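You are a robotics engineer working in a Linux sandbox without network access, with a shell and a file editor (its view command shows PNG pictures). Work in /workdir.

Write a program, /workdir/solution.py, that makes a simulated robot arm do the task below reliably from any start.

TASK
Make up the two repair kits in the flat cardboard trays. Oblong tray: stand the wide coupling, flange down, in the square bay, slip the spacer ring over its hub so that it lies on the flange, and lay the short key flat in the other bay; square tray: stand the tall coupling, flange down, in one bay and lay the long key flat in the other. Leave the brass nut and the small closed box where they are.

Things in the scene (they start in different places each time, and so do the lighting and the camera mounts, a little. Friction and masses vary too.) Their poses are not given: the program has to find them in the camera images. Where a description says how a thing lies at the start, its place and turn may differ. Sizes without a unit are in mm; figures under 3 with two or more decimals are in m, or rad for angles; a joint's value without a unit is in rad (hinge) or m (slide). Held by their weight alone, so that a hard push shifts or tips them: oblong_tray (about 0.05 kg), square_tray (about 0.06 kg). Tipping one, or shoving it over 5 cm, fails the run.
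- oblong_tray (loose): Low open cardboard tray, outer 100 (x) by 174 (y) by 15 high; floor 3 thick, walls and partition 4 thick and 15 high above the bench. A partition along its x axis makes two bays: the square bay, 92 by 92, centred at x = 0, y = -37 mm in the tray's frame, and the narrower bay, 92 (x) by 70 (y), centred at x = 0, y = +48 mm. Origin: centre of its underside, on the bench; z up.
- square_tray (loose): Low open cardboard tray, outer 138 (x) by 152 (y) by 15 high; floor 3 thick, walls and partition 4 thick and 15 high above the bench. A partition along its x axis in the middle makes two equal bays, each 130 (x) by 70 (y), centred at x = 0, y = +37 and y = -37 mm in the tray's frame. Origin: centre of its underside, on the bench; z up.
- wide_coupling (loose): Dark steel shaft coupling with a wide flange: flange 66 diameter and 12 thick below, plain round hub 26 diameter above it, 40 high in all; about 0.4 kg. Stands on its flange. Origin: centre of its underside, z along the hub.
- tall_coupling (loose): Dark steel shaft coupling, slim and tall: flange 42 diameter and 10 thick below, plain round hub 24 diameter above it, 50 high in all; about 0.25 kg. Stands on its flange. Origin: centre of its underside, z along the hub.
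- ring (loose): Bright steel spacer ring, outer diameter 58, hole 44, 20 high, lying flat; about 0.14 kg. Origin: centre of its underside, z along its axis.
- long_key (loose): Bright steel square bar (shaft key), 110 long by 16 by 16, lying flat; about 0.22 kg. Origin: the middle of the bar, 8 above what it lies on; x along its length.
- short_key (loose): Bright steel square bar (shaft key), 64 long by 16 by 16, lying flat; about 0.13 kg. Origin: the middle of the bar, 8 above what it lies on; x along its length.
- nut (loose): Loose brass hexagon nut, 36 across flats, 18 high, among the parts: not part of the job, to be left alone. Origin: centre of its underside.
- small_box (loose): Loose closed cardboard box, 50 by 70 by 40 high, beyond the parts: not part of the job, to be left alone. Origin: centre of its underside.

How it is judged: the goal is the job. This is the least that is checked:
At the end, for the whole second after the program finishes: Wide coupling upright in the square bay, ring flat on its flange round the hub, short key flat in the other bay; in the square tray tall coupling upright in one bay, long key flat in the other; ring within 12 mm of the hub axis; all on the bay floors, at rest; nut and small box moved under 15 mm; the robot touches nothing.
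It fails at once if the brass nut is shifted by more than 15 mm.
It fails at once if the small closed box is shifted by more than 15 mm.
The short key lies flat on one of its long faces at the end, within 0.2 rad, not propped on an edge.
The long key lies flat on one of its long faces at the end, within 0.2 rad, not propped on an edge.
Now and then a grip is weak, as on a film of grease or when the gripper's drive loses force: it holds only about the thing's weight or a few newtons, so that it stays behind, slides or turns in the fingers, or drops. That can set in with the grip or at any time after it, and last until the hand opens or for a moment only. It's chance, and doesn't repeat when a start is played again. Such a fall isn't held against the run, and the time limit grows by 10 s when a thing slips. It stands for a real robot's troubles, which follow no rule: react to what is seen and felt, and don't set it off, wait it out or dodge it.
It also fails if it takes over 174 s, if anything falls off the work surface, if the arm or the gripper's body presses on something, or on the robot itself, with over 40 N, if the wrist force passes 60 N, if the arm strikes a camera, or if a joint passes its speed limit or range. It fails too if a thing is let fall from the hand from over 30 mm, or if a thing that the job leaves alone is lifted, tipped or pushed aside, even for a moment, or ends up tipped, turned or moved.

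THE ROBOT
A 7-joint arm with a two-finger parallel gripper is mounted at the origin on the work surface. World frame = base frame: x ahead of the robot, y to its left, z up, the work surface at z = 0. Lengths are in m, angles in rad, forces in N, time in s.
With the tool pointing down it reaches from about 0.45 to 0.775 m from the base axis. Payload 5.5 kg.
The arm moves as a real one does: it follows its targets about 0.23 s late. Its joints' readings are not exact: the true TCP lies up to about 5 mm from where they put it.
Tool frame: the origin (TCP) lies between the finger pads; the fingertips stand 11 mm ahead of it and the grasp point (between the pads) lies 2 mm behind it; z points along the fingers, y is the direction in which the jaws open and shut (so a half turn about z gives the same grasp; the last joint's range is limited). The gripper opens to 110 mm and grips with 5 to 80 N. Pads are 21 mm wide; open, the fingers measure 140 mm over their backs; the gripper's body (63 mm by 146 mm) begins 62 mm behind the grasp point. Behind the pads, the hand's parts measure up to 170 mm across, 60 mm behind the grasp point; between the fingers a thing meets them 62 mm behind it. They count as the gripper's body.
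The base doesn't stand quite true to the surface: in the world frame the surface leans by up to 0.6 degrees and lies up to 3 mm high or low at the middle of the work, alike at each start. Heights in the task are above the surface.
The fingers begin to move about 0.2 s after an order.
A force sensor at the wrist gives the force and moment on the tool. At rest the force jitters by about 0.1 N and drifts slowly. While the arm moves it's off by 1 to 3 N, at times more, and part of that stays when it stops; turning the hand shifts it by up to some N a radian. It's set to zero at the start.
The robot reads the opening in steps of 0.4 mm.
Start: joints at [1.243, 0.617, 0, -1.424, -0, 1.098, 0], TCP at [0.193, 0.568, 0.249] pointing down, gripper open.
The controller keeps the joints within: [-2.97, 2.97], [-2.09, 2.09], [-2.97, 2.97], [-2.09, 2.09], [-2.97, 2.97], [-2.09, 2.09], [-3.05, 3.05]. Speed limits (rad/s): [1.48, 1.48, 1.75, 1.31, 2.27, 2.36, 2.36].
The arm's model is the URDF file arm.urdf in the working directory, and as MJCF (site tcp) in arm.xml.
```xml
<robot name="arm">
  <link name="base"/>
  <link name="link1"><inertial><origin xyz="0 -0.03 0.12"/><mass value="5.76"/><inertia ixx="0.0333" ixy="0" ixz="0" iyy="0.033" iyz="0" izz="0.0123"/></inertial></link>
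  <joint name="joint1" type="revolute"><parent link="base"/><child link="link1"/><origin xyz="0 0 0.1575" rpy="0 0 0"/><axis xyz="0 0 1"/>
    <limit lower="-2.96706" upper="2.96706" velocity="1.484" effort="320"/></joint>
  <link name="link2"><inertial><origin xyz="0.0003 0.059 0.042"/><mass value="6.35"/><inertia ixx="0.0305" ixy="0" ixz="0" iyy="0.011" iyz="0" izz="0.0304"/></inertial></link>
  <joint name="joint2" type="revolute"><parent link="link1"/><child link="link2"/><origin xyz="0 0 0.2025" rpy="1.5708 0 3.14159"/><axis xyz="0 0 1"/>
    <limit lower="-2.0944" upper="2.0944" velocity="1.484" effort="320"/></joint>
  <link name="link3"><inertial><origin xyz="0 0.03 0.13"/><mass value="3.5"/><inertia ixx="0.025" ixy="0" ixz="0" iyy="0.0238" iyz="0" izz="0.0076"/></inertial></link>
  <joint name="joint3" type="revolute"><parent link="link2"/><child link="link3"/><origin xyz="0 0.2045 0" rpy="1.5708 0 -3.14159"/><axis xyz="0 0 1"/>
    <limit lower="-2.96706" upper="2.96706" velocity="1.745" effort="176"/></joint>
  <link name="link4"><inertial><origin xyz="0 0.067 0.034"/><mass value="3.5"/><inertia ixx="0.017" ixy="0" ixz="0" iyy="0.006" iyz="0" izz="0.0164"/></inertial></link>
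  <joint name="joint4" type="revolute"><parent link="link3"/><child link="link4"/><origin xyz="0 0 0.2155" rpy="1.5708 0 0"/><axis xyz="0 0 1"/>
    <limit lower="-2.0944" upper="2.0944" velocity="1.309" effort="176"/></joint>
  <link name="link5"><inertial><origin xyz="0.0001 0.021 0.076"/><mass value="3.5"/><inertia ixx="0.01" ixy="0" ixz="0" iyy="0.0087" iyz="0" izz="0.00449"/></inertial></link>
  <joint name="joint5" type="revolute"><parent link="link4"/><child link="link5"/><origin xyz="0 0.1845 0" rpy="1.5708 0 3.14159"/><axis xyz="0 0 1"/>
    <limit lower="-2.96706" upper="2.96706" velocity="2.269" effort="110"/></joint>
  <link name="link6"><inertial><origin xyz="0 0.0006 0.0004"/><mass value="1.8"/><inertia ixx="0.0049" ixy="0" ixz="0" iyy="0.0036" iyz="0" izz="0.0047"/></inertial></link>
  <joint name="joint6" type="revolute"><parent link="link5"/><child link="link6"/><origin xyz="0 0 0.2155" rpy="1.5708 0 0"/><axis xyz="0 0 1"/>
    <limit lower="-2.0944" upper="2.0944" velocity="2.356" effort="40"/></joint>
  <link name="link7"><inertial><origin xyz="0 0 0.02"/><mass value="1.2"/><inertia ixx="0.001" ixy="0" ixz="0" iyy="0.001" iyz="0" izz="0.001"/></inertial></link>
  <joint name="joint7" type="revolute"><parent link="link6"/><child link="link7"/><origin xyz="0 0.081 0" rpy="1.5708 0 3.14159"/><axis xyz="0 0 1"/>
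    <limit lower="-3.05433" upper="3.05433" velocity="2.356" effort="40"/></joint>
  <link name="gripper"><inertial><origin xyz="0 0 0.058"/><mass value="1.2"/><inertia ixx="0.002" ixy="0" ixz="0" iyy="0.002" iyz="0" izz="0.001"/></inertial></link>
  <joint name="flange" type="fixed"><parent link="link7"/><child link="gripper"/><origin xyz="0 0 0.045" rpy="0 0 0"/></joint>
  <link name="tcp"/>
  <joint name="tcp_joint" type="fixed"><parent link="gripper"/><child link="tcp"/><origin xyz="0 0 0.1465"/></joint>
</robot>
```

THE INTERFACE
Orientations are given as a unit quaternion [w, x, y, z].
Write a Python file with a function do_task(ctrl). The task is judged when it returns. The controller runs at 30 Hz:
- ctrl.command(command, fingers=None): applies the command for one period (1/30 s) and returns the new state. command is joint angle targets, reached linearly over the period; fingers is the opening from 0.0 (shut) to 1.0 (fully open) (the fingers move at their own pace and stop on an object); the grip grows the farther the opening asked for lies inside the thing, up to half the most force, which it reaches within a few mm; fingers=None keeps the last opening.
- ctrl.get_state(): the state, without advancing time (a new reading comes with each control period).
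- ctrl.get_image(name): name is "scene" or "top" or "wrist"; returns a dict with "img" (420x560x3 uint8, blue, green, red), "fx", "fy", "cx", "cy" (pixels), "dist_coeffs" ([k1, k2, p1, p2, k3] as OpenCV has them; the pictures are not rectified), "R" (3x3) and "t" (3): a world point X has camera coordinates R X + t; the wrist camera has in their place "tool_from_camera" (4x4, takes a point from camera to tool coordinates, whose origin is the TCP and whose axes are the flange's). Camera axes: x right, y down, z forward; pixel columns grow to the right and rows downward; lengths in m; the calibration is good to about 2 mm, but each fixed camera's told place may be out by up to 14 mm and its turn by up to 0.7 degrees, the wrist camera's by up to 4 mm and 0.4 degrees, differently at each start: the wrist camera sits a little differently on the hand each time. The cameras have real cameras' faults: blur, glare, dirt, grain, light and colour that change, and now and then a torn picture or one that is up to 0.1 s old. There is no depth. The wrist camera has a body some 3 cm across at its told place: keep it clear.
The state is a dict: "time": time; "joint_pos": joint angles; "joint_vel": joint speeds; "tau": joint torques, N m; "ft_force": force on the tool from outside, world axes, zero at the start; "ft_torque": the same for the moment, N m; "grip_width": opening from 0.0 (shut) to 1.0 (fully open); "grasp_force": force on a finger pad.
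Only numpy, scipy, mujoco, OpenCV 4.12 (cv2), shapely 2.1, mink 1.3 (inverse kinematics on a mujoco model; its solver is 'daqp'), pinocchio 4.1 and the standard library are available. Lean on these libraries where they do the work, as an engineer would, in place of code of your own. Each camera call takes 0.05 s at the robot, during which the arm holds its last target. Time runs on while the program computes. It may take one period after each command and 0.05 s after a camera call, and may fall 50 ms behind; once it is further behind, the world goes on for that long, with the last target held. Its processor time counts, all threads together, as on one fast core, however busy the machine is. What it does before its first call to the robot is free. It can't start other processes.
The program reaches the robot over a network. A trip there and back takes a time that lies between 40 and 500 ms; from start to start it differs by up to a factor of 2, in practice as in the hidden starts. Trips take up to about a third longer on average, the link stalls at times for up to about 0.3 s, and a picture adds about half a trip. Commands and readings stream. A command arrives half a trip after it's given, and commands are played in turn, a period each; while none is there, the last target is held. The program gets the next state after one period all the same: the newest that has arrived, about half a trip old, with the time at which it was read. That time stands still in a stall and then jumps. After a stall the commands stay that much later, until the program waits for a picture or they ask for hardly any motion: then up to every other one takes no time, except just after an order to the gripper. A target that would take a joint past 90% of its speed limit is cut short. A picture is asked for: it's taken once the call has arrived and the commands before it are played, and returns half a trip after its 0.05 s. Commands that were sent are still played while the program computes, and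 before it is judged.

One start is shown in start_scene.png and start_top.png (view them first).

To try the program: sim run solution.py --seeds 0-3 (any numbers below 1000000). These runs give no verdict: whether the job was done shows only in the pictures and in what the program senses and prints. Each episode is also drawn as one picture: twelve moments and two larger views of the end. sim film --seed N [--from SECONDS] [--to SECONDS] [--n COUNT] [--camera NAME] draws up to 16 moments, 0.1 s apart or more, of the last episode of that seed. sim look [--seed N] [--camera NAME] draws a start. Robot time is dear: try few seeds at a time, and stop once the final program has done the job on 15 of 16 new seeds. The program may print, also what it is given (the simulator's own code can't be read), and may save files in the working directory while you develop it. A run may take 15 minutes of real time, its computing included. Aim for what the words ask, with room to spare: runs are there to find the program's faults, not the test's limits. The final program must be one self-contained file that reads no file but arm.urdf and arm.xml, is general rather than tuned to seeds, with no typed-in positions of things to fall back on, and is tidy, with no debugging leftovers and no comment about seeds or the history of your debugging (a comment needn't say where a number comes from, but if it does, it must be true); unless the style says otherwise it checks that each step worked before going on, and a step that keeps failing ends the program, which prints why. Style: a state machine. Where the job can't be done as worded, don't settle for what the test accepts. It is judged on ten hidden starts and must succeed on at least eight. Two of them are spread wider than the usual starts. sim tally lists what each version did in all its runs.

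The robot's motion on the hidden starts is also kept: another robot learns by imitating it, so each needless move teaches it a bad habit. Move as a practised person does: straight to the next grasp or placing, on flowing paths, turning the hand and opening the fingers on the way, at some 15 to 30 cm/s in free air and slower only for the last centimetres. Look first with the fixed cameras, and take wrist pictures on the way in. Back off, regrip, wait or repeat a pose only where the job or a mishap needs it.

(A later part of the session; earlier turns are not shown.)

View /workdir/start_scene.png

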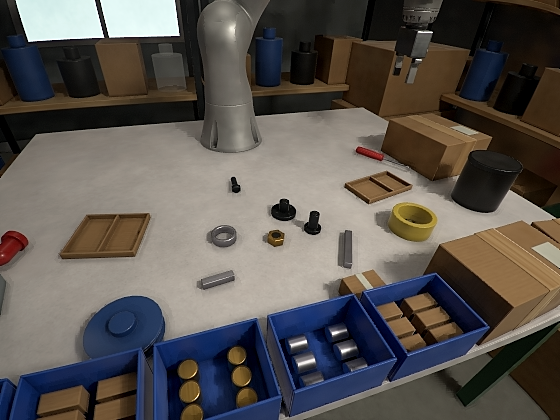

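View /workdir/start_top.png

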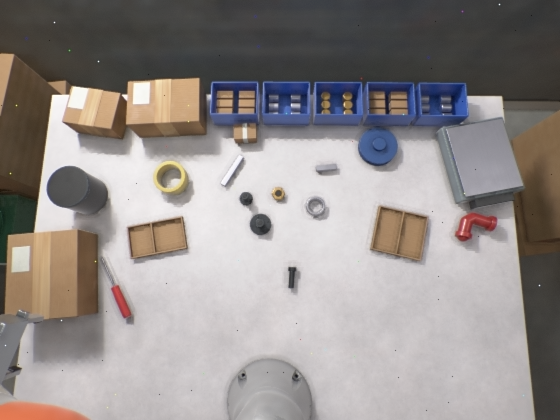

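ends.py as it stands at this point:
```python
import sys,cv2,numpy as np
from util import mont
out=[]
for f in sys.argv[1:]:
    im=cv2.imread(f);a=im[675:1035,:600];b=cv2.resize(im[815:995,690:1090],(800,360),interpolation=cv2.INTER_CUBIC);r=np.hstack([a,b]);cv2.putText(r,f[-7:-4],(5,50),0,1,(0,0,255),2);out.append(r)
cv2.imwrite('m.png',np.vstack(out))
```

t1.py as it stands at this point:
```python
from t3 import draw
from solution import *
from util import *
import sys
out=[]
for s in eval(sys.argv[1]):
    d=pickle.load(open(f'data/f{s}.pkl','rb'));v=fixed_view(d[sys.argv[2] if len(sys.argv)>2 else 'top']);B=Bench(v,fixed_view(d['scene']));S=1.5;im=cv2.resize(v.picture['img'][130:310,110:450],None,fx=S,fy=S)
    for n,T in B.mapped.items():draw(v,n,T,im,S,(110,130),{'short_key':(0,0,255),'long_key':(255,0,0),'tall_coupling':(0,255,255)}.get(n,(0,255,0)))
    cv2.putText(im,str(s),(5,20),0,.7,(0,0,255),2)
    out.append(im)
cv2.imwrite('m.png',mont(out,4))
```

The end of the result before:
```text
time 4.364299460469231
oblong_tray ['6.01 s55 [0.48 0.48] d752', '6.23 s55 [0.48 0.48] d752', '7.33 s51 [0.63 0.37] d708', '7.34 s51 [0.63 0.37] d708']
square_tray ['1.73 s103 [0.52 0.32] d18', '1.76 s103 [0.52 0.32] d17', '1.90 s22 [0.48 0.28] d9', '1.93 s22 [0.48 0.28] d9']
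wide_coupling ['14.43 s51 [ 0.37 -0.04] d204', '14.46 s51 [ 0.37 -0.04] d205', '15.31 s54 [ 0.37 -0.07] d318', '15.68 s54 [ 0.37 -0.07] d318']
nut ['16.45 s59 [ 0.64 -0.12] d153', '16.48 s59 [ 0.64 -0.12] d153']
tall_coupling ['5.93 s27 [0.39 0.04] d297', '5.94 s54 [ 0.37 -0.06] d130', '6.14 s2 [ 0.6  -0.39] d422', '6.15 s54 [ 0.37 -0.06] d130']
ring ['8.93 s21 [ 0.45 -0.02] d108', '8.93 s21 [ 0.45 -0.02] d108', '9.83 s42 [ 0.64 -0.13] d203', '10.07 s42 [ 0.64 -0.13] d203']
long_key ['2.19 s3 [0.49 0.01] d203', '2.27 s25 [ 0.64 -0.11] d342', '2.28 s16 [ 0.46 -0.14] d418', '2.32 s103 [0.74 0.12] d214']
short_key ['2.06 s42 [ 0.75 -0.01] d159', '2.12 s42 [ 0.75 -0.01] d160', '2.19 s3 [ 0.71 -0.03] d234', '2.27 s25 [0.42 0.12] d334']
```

```bash
cd /workdir && md5sum solution.py; sim run solution.py --seeds 200-203 2>&1 | tee /tmp/o | grep -v drawn; python ends.py $(grep -o '/workdir/pics/\S*png' /tmp/o)
```

View /workdir/m.png

```text
346b5b46ada8e30e2ffb9ac494174e29  solution.py
seed 200: ran (47.9 s, 1.59 s of it while the program computed)
  peaks (forces smoothed over 0.04 s; joint_speed as a share of its limit): {'wrist_N': 22.2, 'joint_speed': 0.66}
  printed:
    Both kits are made up.
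seed 201: ran (46.4 s, 1.46 s of it while the program computed)
  peaks (forces smoothed over 0.04 s; joint_speed as a share of its limit): {'wrist_N': 5.94, 'joint_speed': 0.67}
  printed:
    Both kits are made up.
seed 202: ran (49.96 s, 1.43 s of it while the program computed)
  peaks (forces smoothed over 0.04 s; joint_speed as a share of its limit): {'wrist_N': 5.1, 'joint_speed': 0.7}
  printed:
    ring: it stayed behind
    Both kits are made up.
seed 203: ran (44.79 s, 1.56 s of it while the program computed)
  peaks (forces smoothed over 0.04 s; joint_speed as a share of its limit): {'wrist_N': 5.26, 'joint_speed': 0.69}
  printed:
    Both kits are made up.
4 run
```

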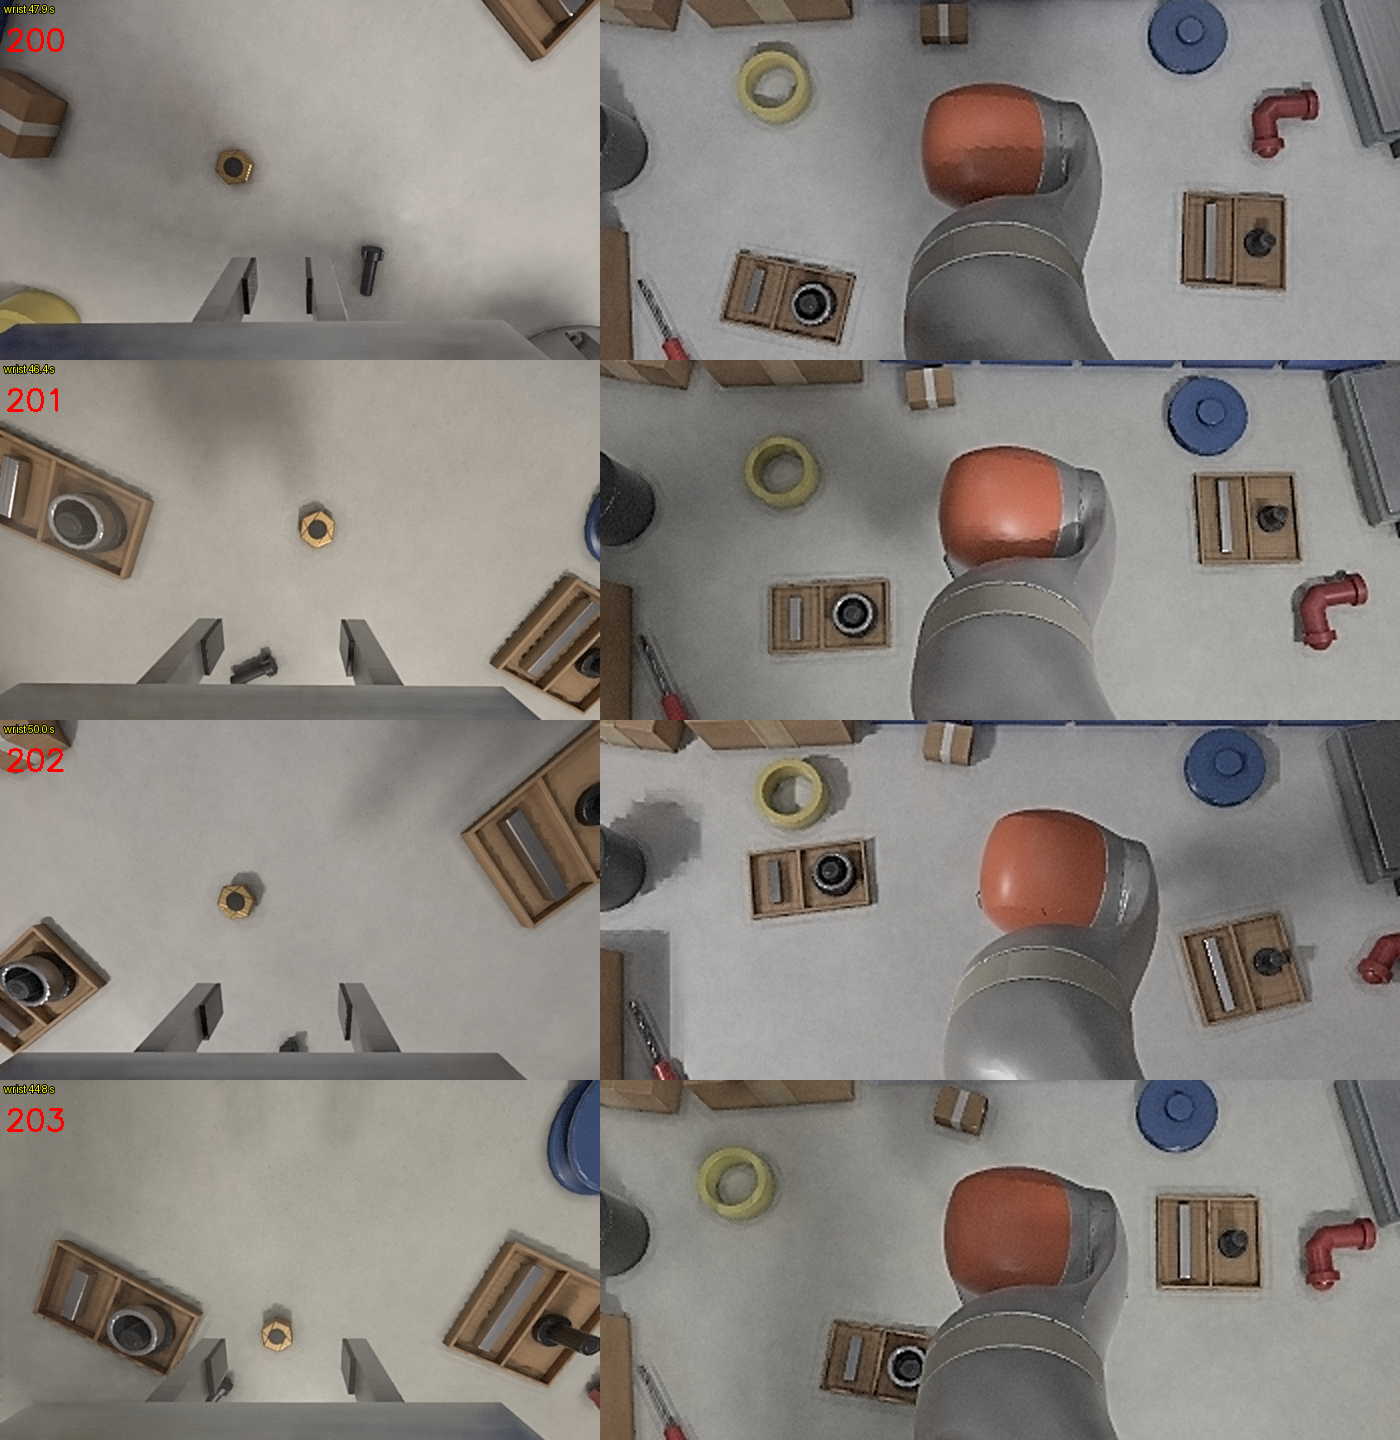

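```bash
cd /workdir && sim run solution.py --seeds 204-207 2>&1 | tee /tmp/o | grep -v drawn; python ends.py $(grep -o '/workdir/pics/\S*png' /tmp/o)
```

View /workdir/m.png

```text
seed 204: ran (44.96 s, 1.76 s of it while the program computed)
  peaks (forces smoothed over 0.04 s; joint_speed as a share of its limit): {'wrist_N': 6.53, 'joint_speed': 0.7}
  printed:
    Both kits are made up.
seed 205: ran (50.23 s, 2.5 s of it while the program computed)
  peaks (forces smoothed over 0.04 s; joint_speed as a share of its limit): {'wrist_N': 34.98, 'joint_speed': 0.51}
  printed:
    wide_coupling: it touched down early
    Both kits are made up.
seed 206: ran (46.34 s, 1.7 s of it while the program computed)
  peaks (forces smoothed over 0.04 s; joint_speed as a share of its limit): {'wrist_N': 22.72, 'joint_speed': 0.7}
  printed:
    Both kits are made up.
seed 207: ran (51.49 s, 1.88 s of it while the program computed)
  peaks (forces smoothed over 0.04 s; joint_speed as a share of its limit): {'wrist_N': 6.41, 'joint_speed': 0.67}
  printed:
    ring: it stayed behind
    Both kits are made up.
4 run
```

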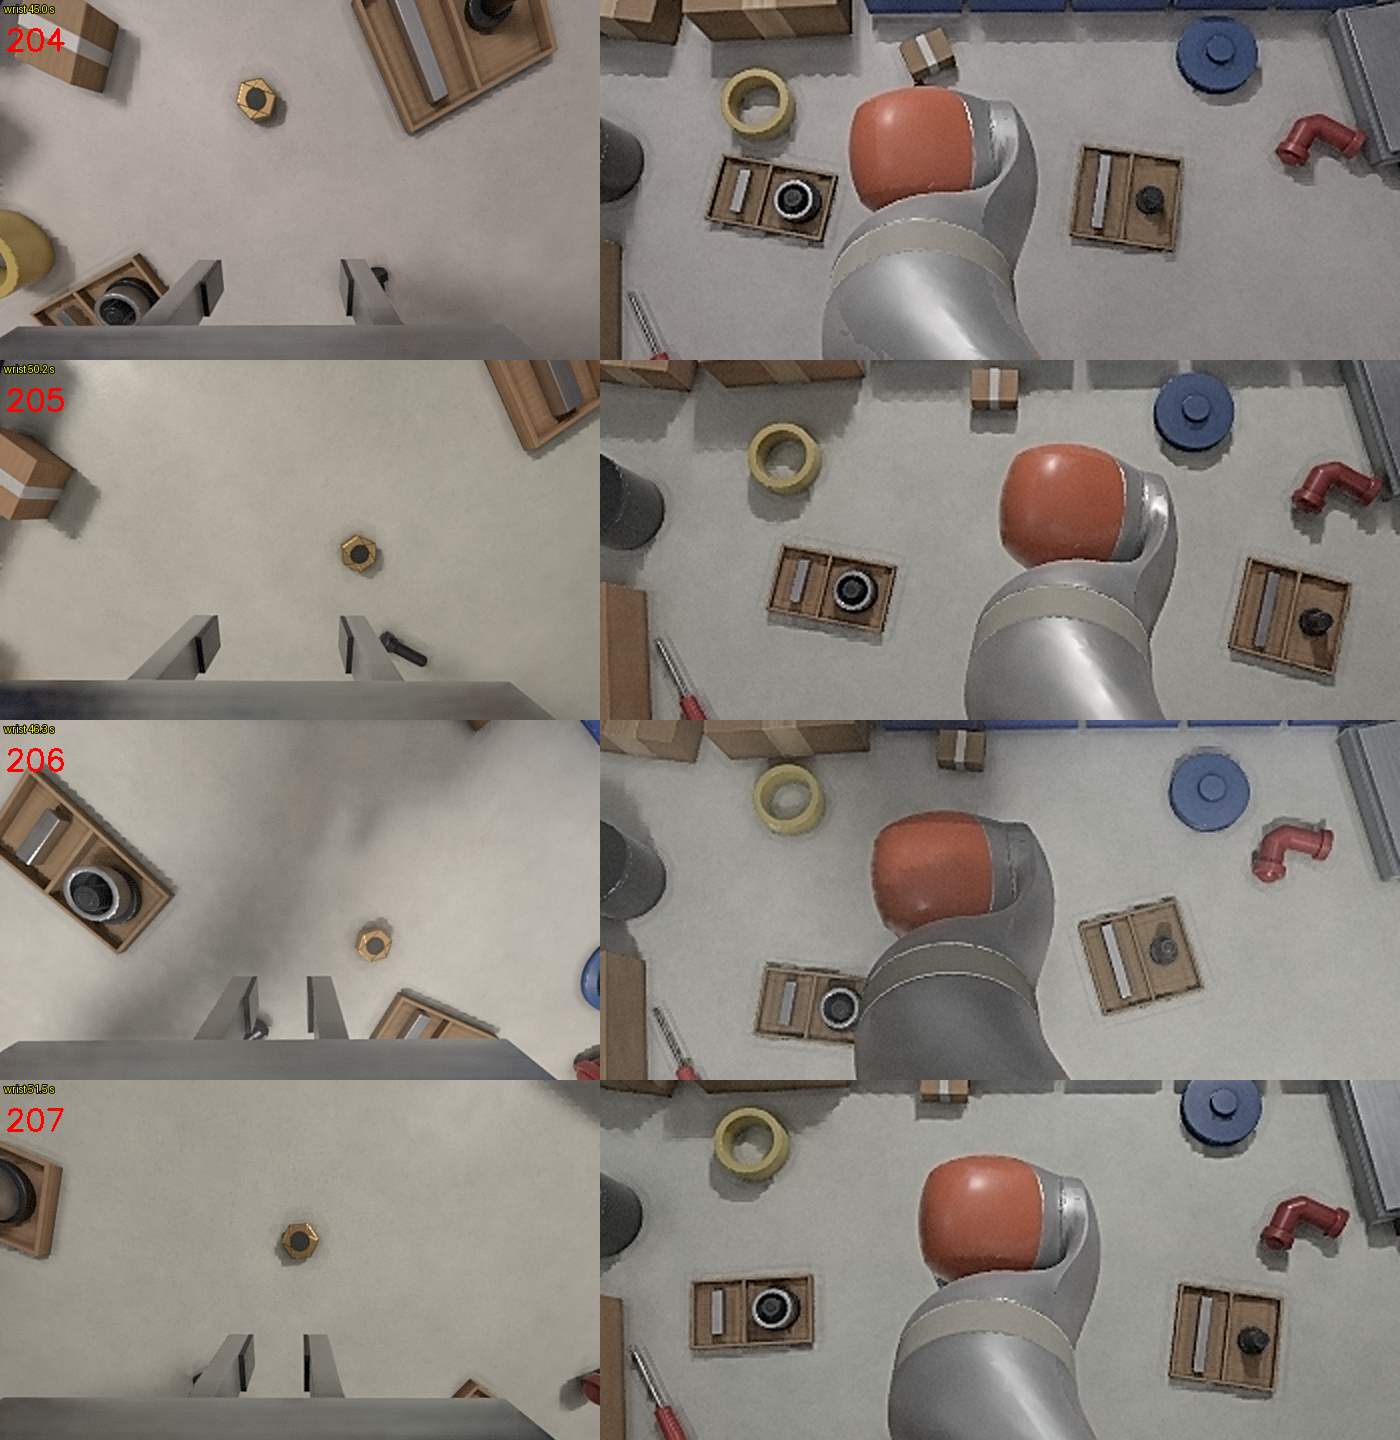

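```bash
cd /workdir && sim run solution.py --seeds 208-211 2>&1 | tee /tmp/o | grep -v drawn; python ends.py $(grep -o '/workdir/pics/\S*png' /tmp/o); sim film --seed 207 --from 8 --to 46 --n 16 --camera wrist
```

View /workdir/m.png

```text
seed 208: ran (47.95 s, 1.57 s of it while the program computed)
  peaks (forces smoothed over 0.04 s; joint_speed as a share of its limit): {'wrist_N': 8.04, 'joint_speed': 0.62}
  printed:
    Both kits are made up.
seed 209: ran (46.05 s, 1.62 s of it while the program computed)
  peaks (forces smoothed over 0.04 s; joint_speed as a share of its limit): {'wrist_N': 5.59, 'joint_speed': 0.69}
  printed:
    Both kits are made up.
seed 210: ran (49.6 s, 1.7 s of it while the program computed)
  peaks (forces smoothed over 0.04 s; joint_speed as a share of its limit): {'wrist_N': 6.34, 'joint_speed': 0.5}
  printed:
    Both kits are made up.
seed 211: ran (42.08 s, 1.62 s of it while the program computed)
  peaks (forces smoothed over 0.04 s; joint_speed as a share of its limit): {'wrist_N': 6.09, 'joint_speed': 0.68}
  printed:
    Both kits are made up.
4 run
picture: /workdir/pics/part_1_207.png
```

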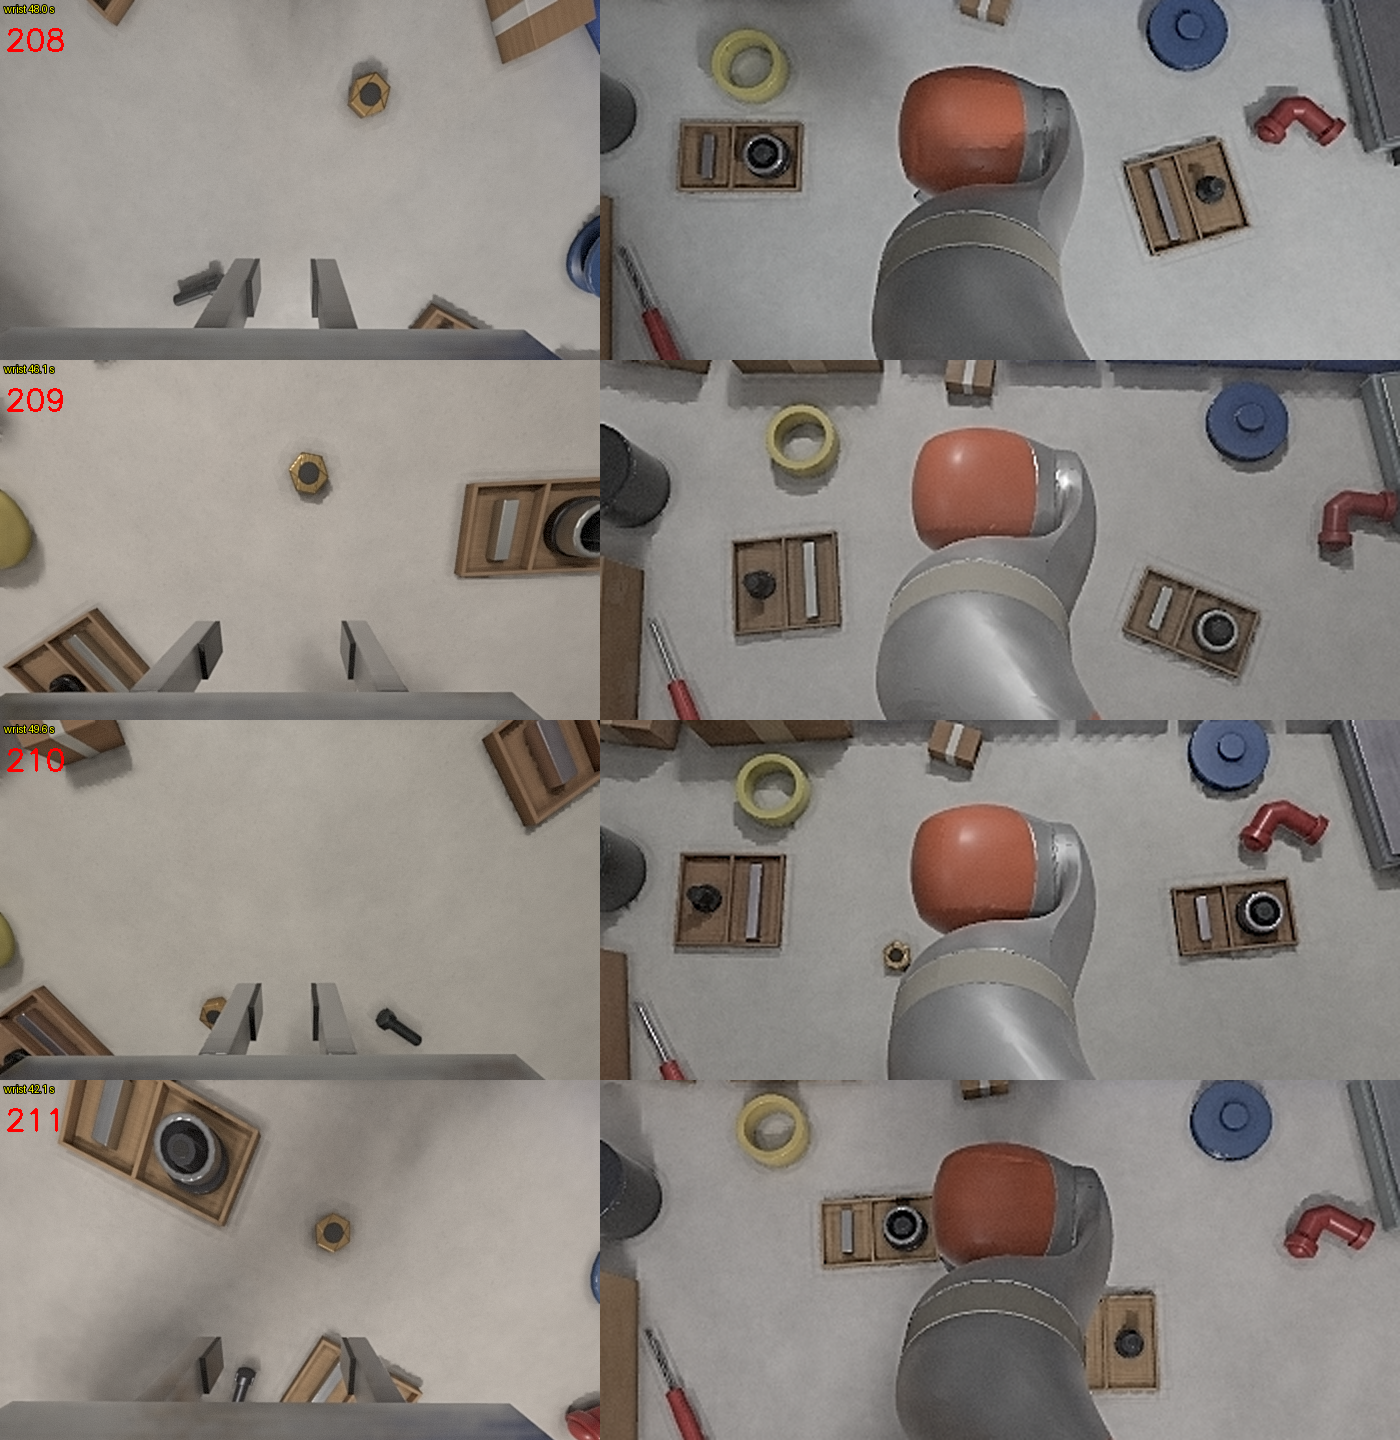

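```bash
cd /workdir && sim film --seed 211 --from 41.5 --to 42 --n 1 --camera scene; ls pics/part*
```

View /workdir/pics/part_1_207.png

```text
picture: /workdir/pics/part_2_211.png
pics/part_0_7.png
pics/part_1_207.png
pics/part_2_211.png
```

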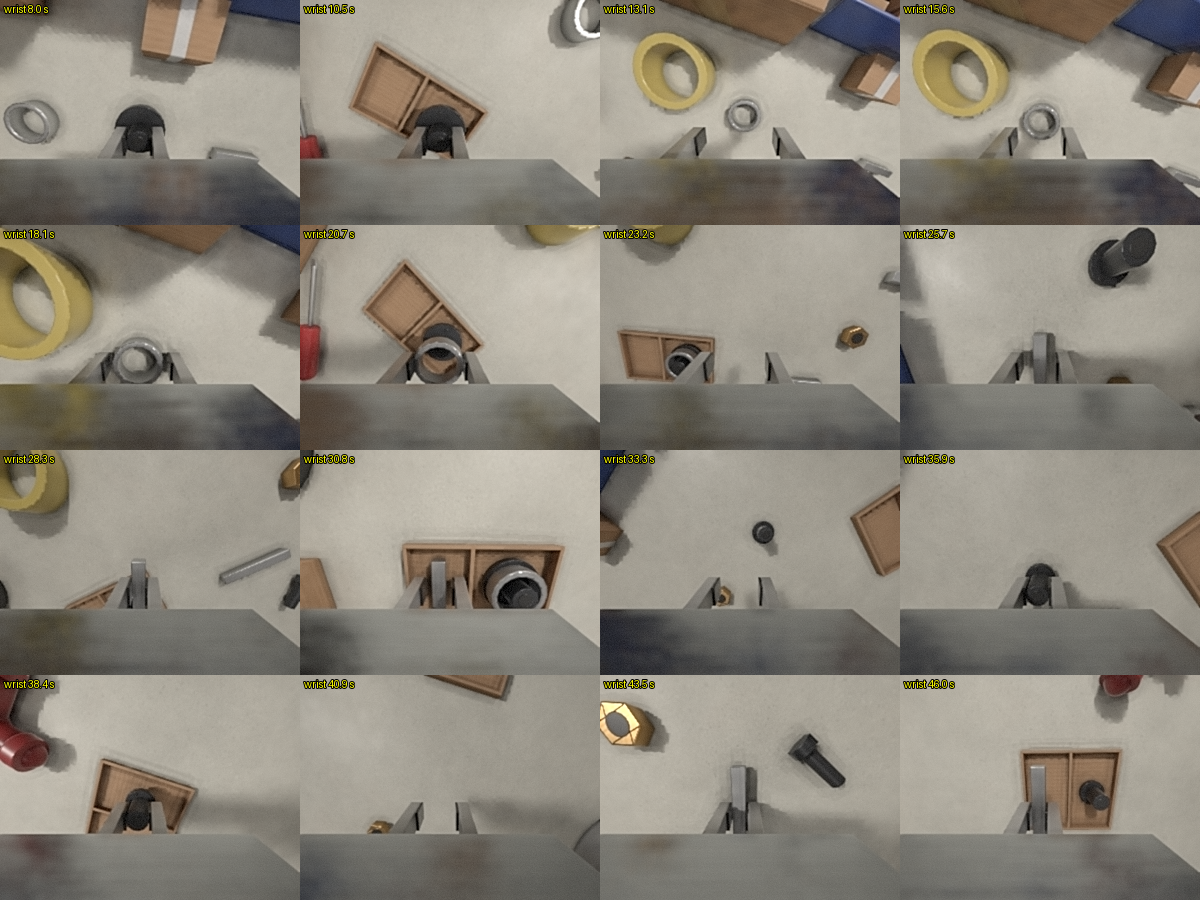

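```bash
cd /workdir && sim film --seed 207 --from 14.2 --to 15.8 --n 16 --camera wrist
```

View /workdir/pics/part_3_207.png

View /workdir/pics/part_2_211.png

```text
picture: /workdir/pics/part_3_207.png
```

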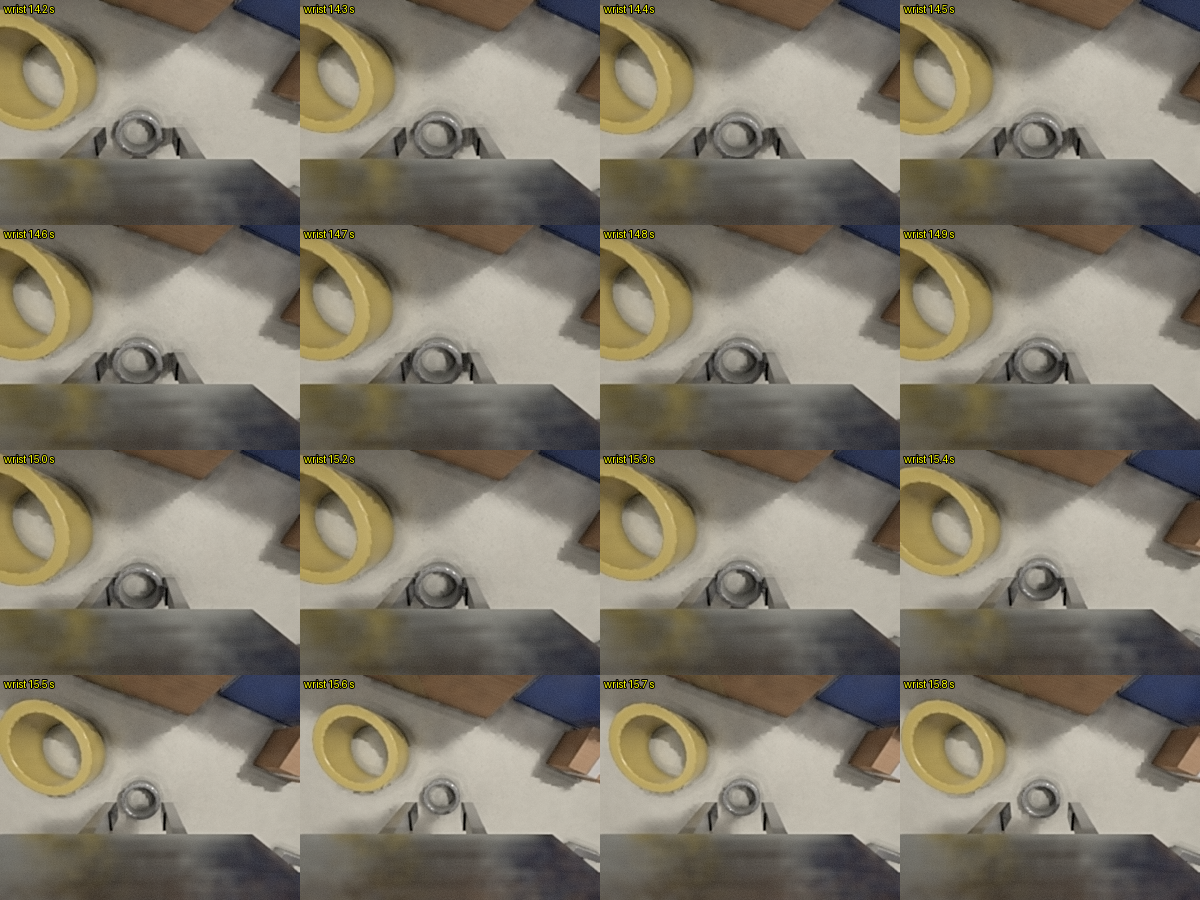

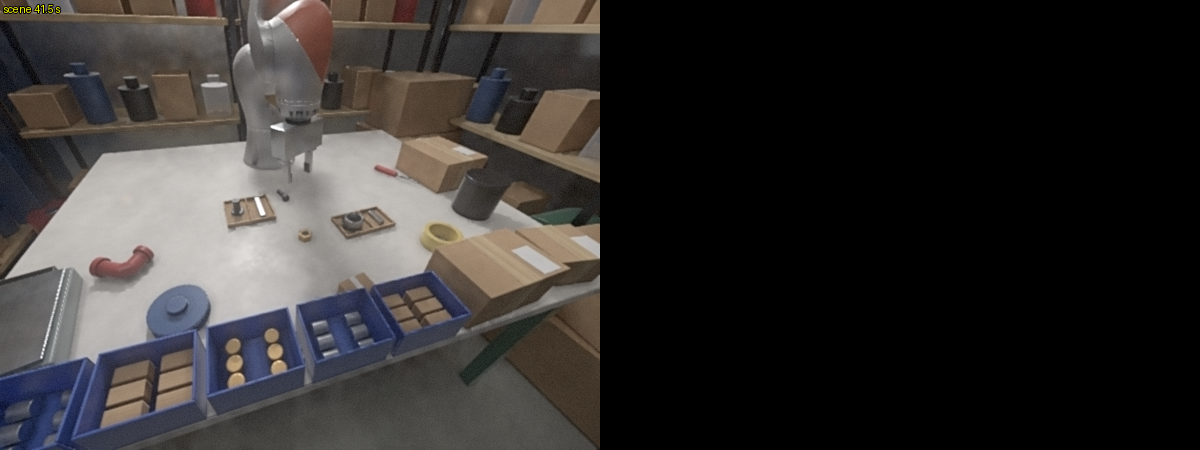

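```bash
cd /workdir && sim run solution.py --seeds 212-215 2>&1 | tee /tmp/o | grep -v drawn; python ends.py $(grep -o '/workdir/pics/\S*png' /tmp/o); sim tally | tail -12; md5sum solution.py; grep -n -i "seed\|debug\|open(\|pickle" solution.py
```

View /workdir/m.png

```text
seed 212: ran (50.37 s, 1.73 s of it while the program computed)
  peaks (forces smoothed over 0.04 s; joint_speed as a share of its limit): {'wrist_N': 4.84, 'joint_speed': 0.66}
  printed:
    Both kits are made up.
seed 213: ran (53.28 s, 1.54 s of it while the program computed)
  peaks (forces smoothed over 0.04 s; joint_speed as a share of its limit): {'wrist_N': 6.12, 'joint_speed': 0.52}
  printed:
    tall_coupling: it stayed behind
    tall_coupling: it stayed behind
    Both kits are made up.
seed 214: ran (46.28 s, 1.81 s of it while the program computed)
  peaks (forces smoothed over 0.04 s; joint_speed as a share of its limit): {'wrist_N': 8.1, 'joint_speed': 0.65}
  printed:
    Both kits are made up.
seed 215: ran (49.21 s, 1.76 s of it while the program computed)
  peaks (forces smoothed over 0.04 s; joint_speed as a share of its limit): {'wrist_N': 6.95, 'joint_speed': 0.62}
  printed:
    short_key: it stayed behind
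    Both kits are made up.
4 run
version 10, dev.py: 6 runs, on seeds 3-8; peak wrist force 67 N, highest fall 18 mm, largest shift of a thing to be left alone 0 mm
version 11, drop.py: 1 runs, on seeds 7; peak wrist force 41 N, highest fall 28 mm, largest shift of a thing to be left alone 0 mm
version 12, dev.py: 2 runs, on seeds 4-5; peak wrist force 8 N, highest fall 42 mm, largest shift of a thing to be left alone 0 mm
version 13, drop.py: 1 runs, on seeds 7; peak wrist force 7 N, highest fall 51 mm, largest shift of a thing to be left alone 0 mm
version 14, dev.py: 2 runs, on seeds 12,18; peak wrist force 26 N, highest fall 0 mm, largest shift of a thing to be left alone 0 mm
version 15, drop.py: 2 runs, on seeds 13,20; peak wrist force 36 N, highest fall 47 mm, largest shift of a thing to be left alone 0 mm
version 16, drop.py: 1 runs, on seeds 20; peak wrist force 46 N, highest fall 41 mm, largest shift of a thing to be left alone 0 mm
version 17, solution.py: 4 runs, on seeds 100-103; peak wrist force 60 N, highest fall 0 mm, largest shift of a thing to be left alone 0 mm
version 18, force.py: 1 runs, on seeds 100; peak wrist force 7 N, highest fall 0 mm, largest shift of a thing to be left alone 0 mm
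version 19, dev.py: 1 runs, on seeds 103; peak wrist force 34 N, highest fall 0 mm, largest shift of a thing to be left alone 0 mm
version 20, solution.py: 8 runs, on seeds 104-111; peak wrist force 20 N, highest fall 0 mm, largest shift of a thing to be left alone 0 mm
version 21, solution.py as it stands: 16 runs, on seeds 200-215; peak wrist force 35 N, highest fall 0 mm, largest shift of a thing to be left alone 0 mm
346b5b46ada8e30e2ffb9ac494174e29  solution.py
```

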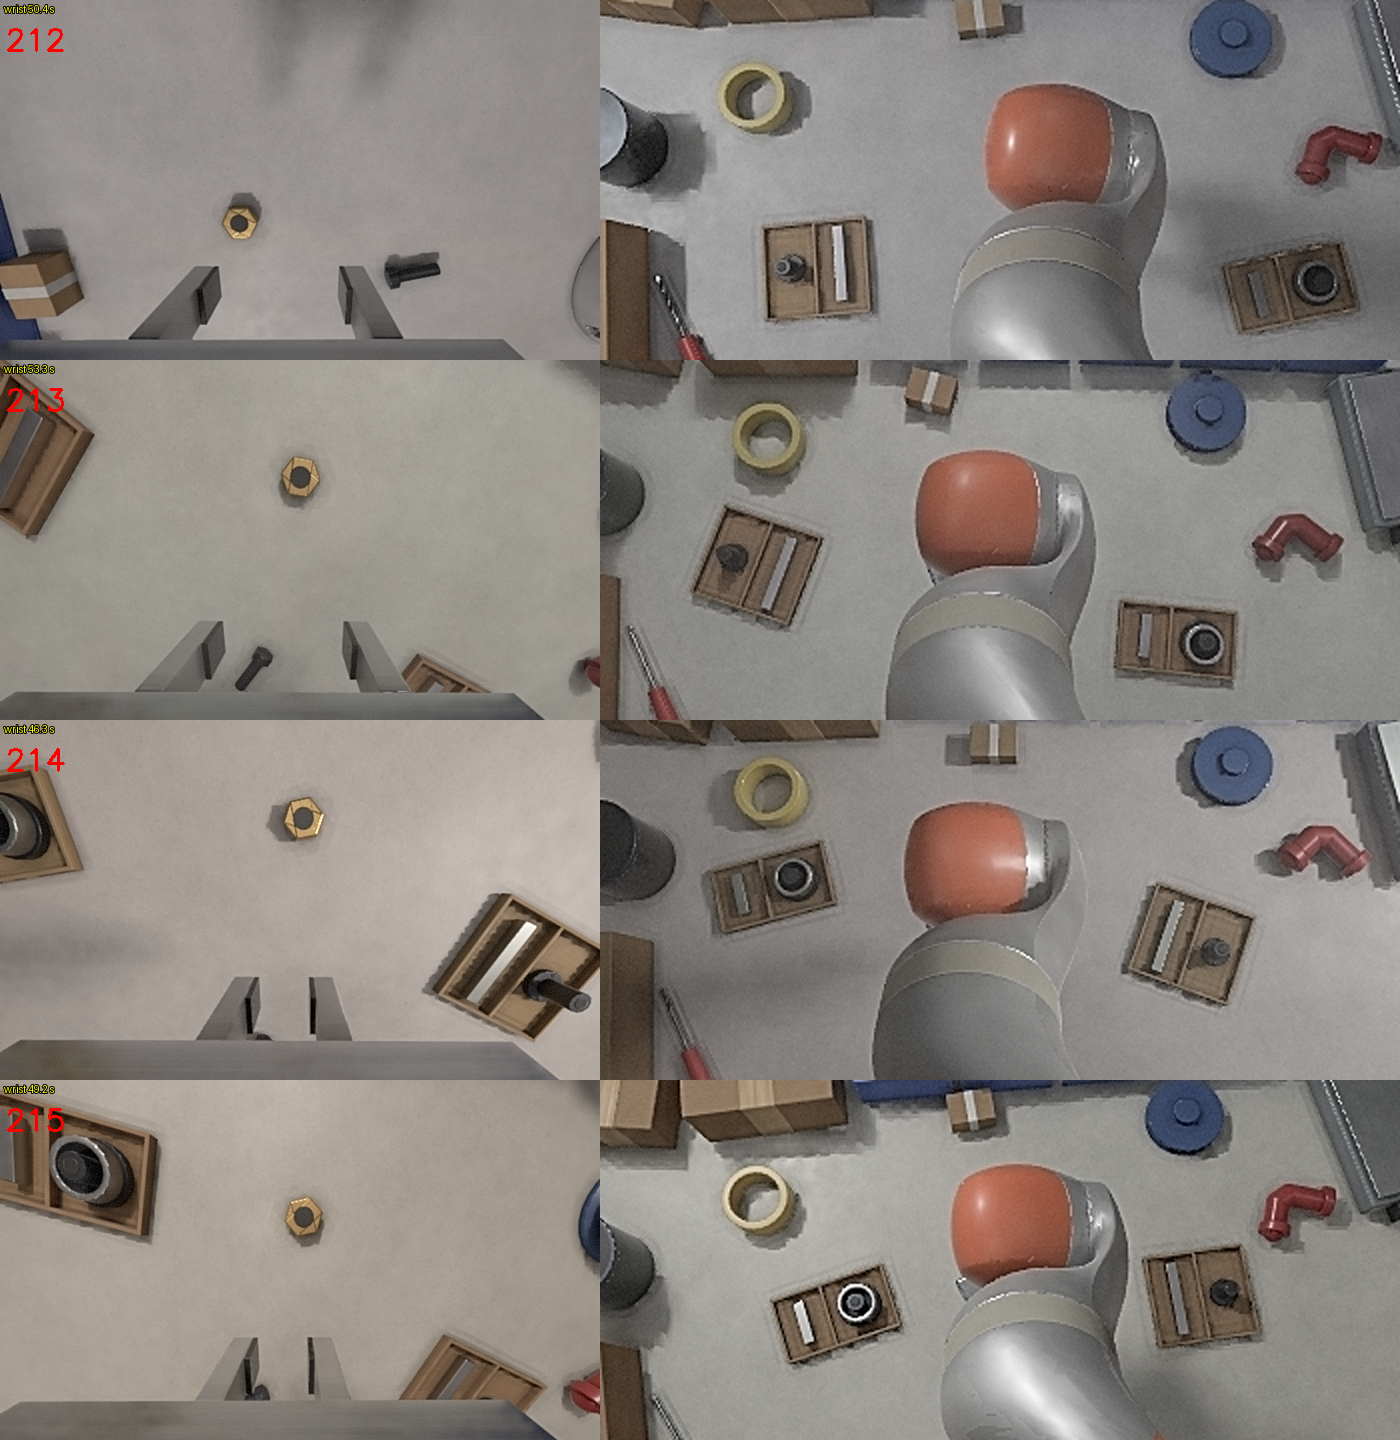

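```bash
cd /workdir && python t1.py "[100,103,109,39]"
```

View /workdir/m.png

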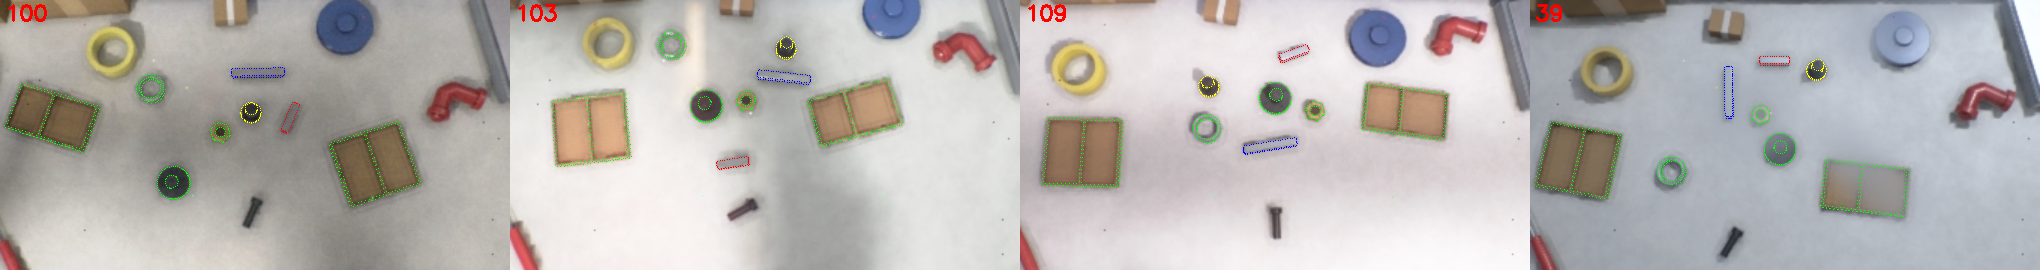

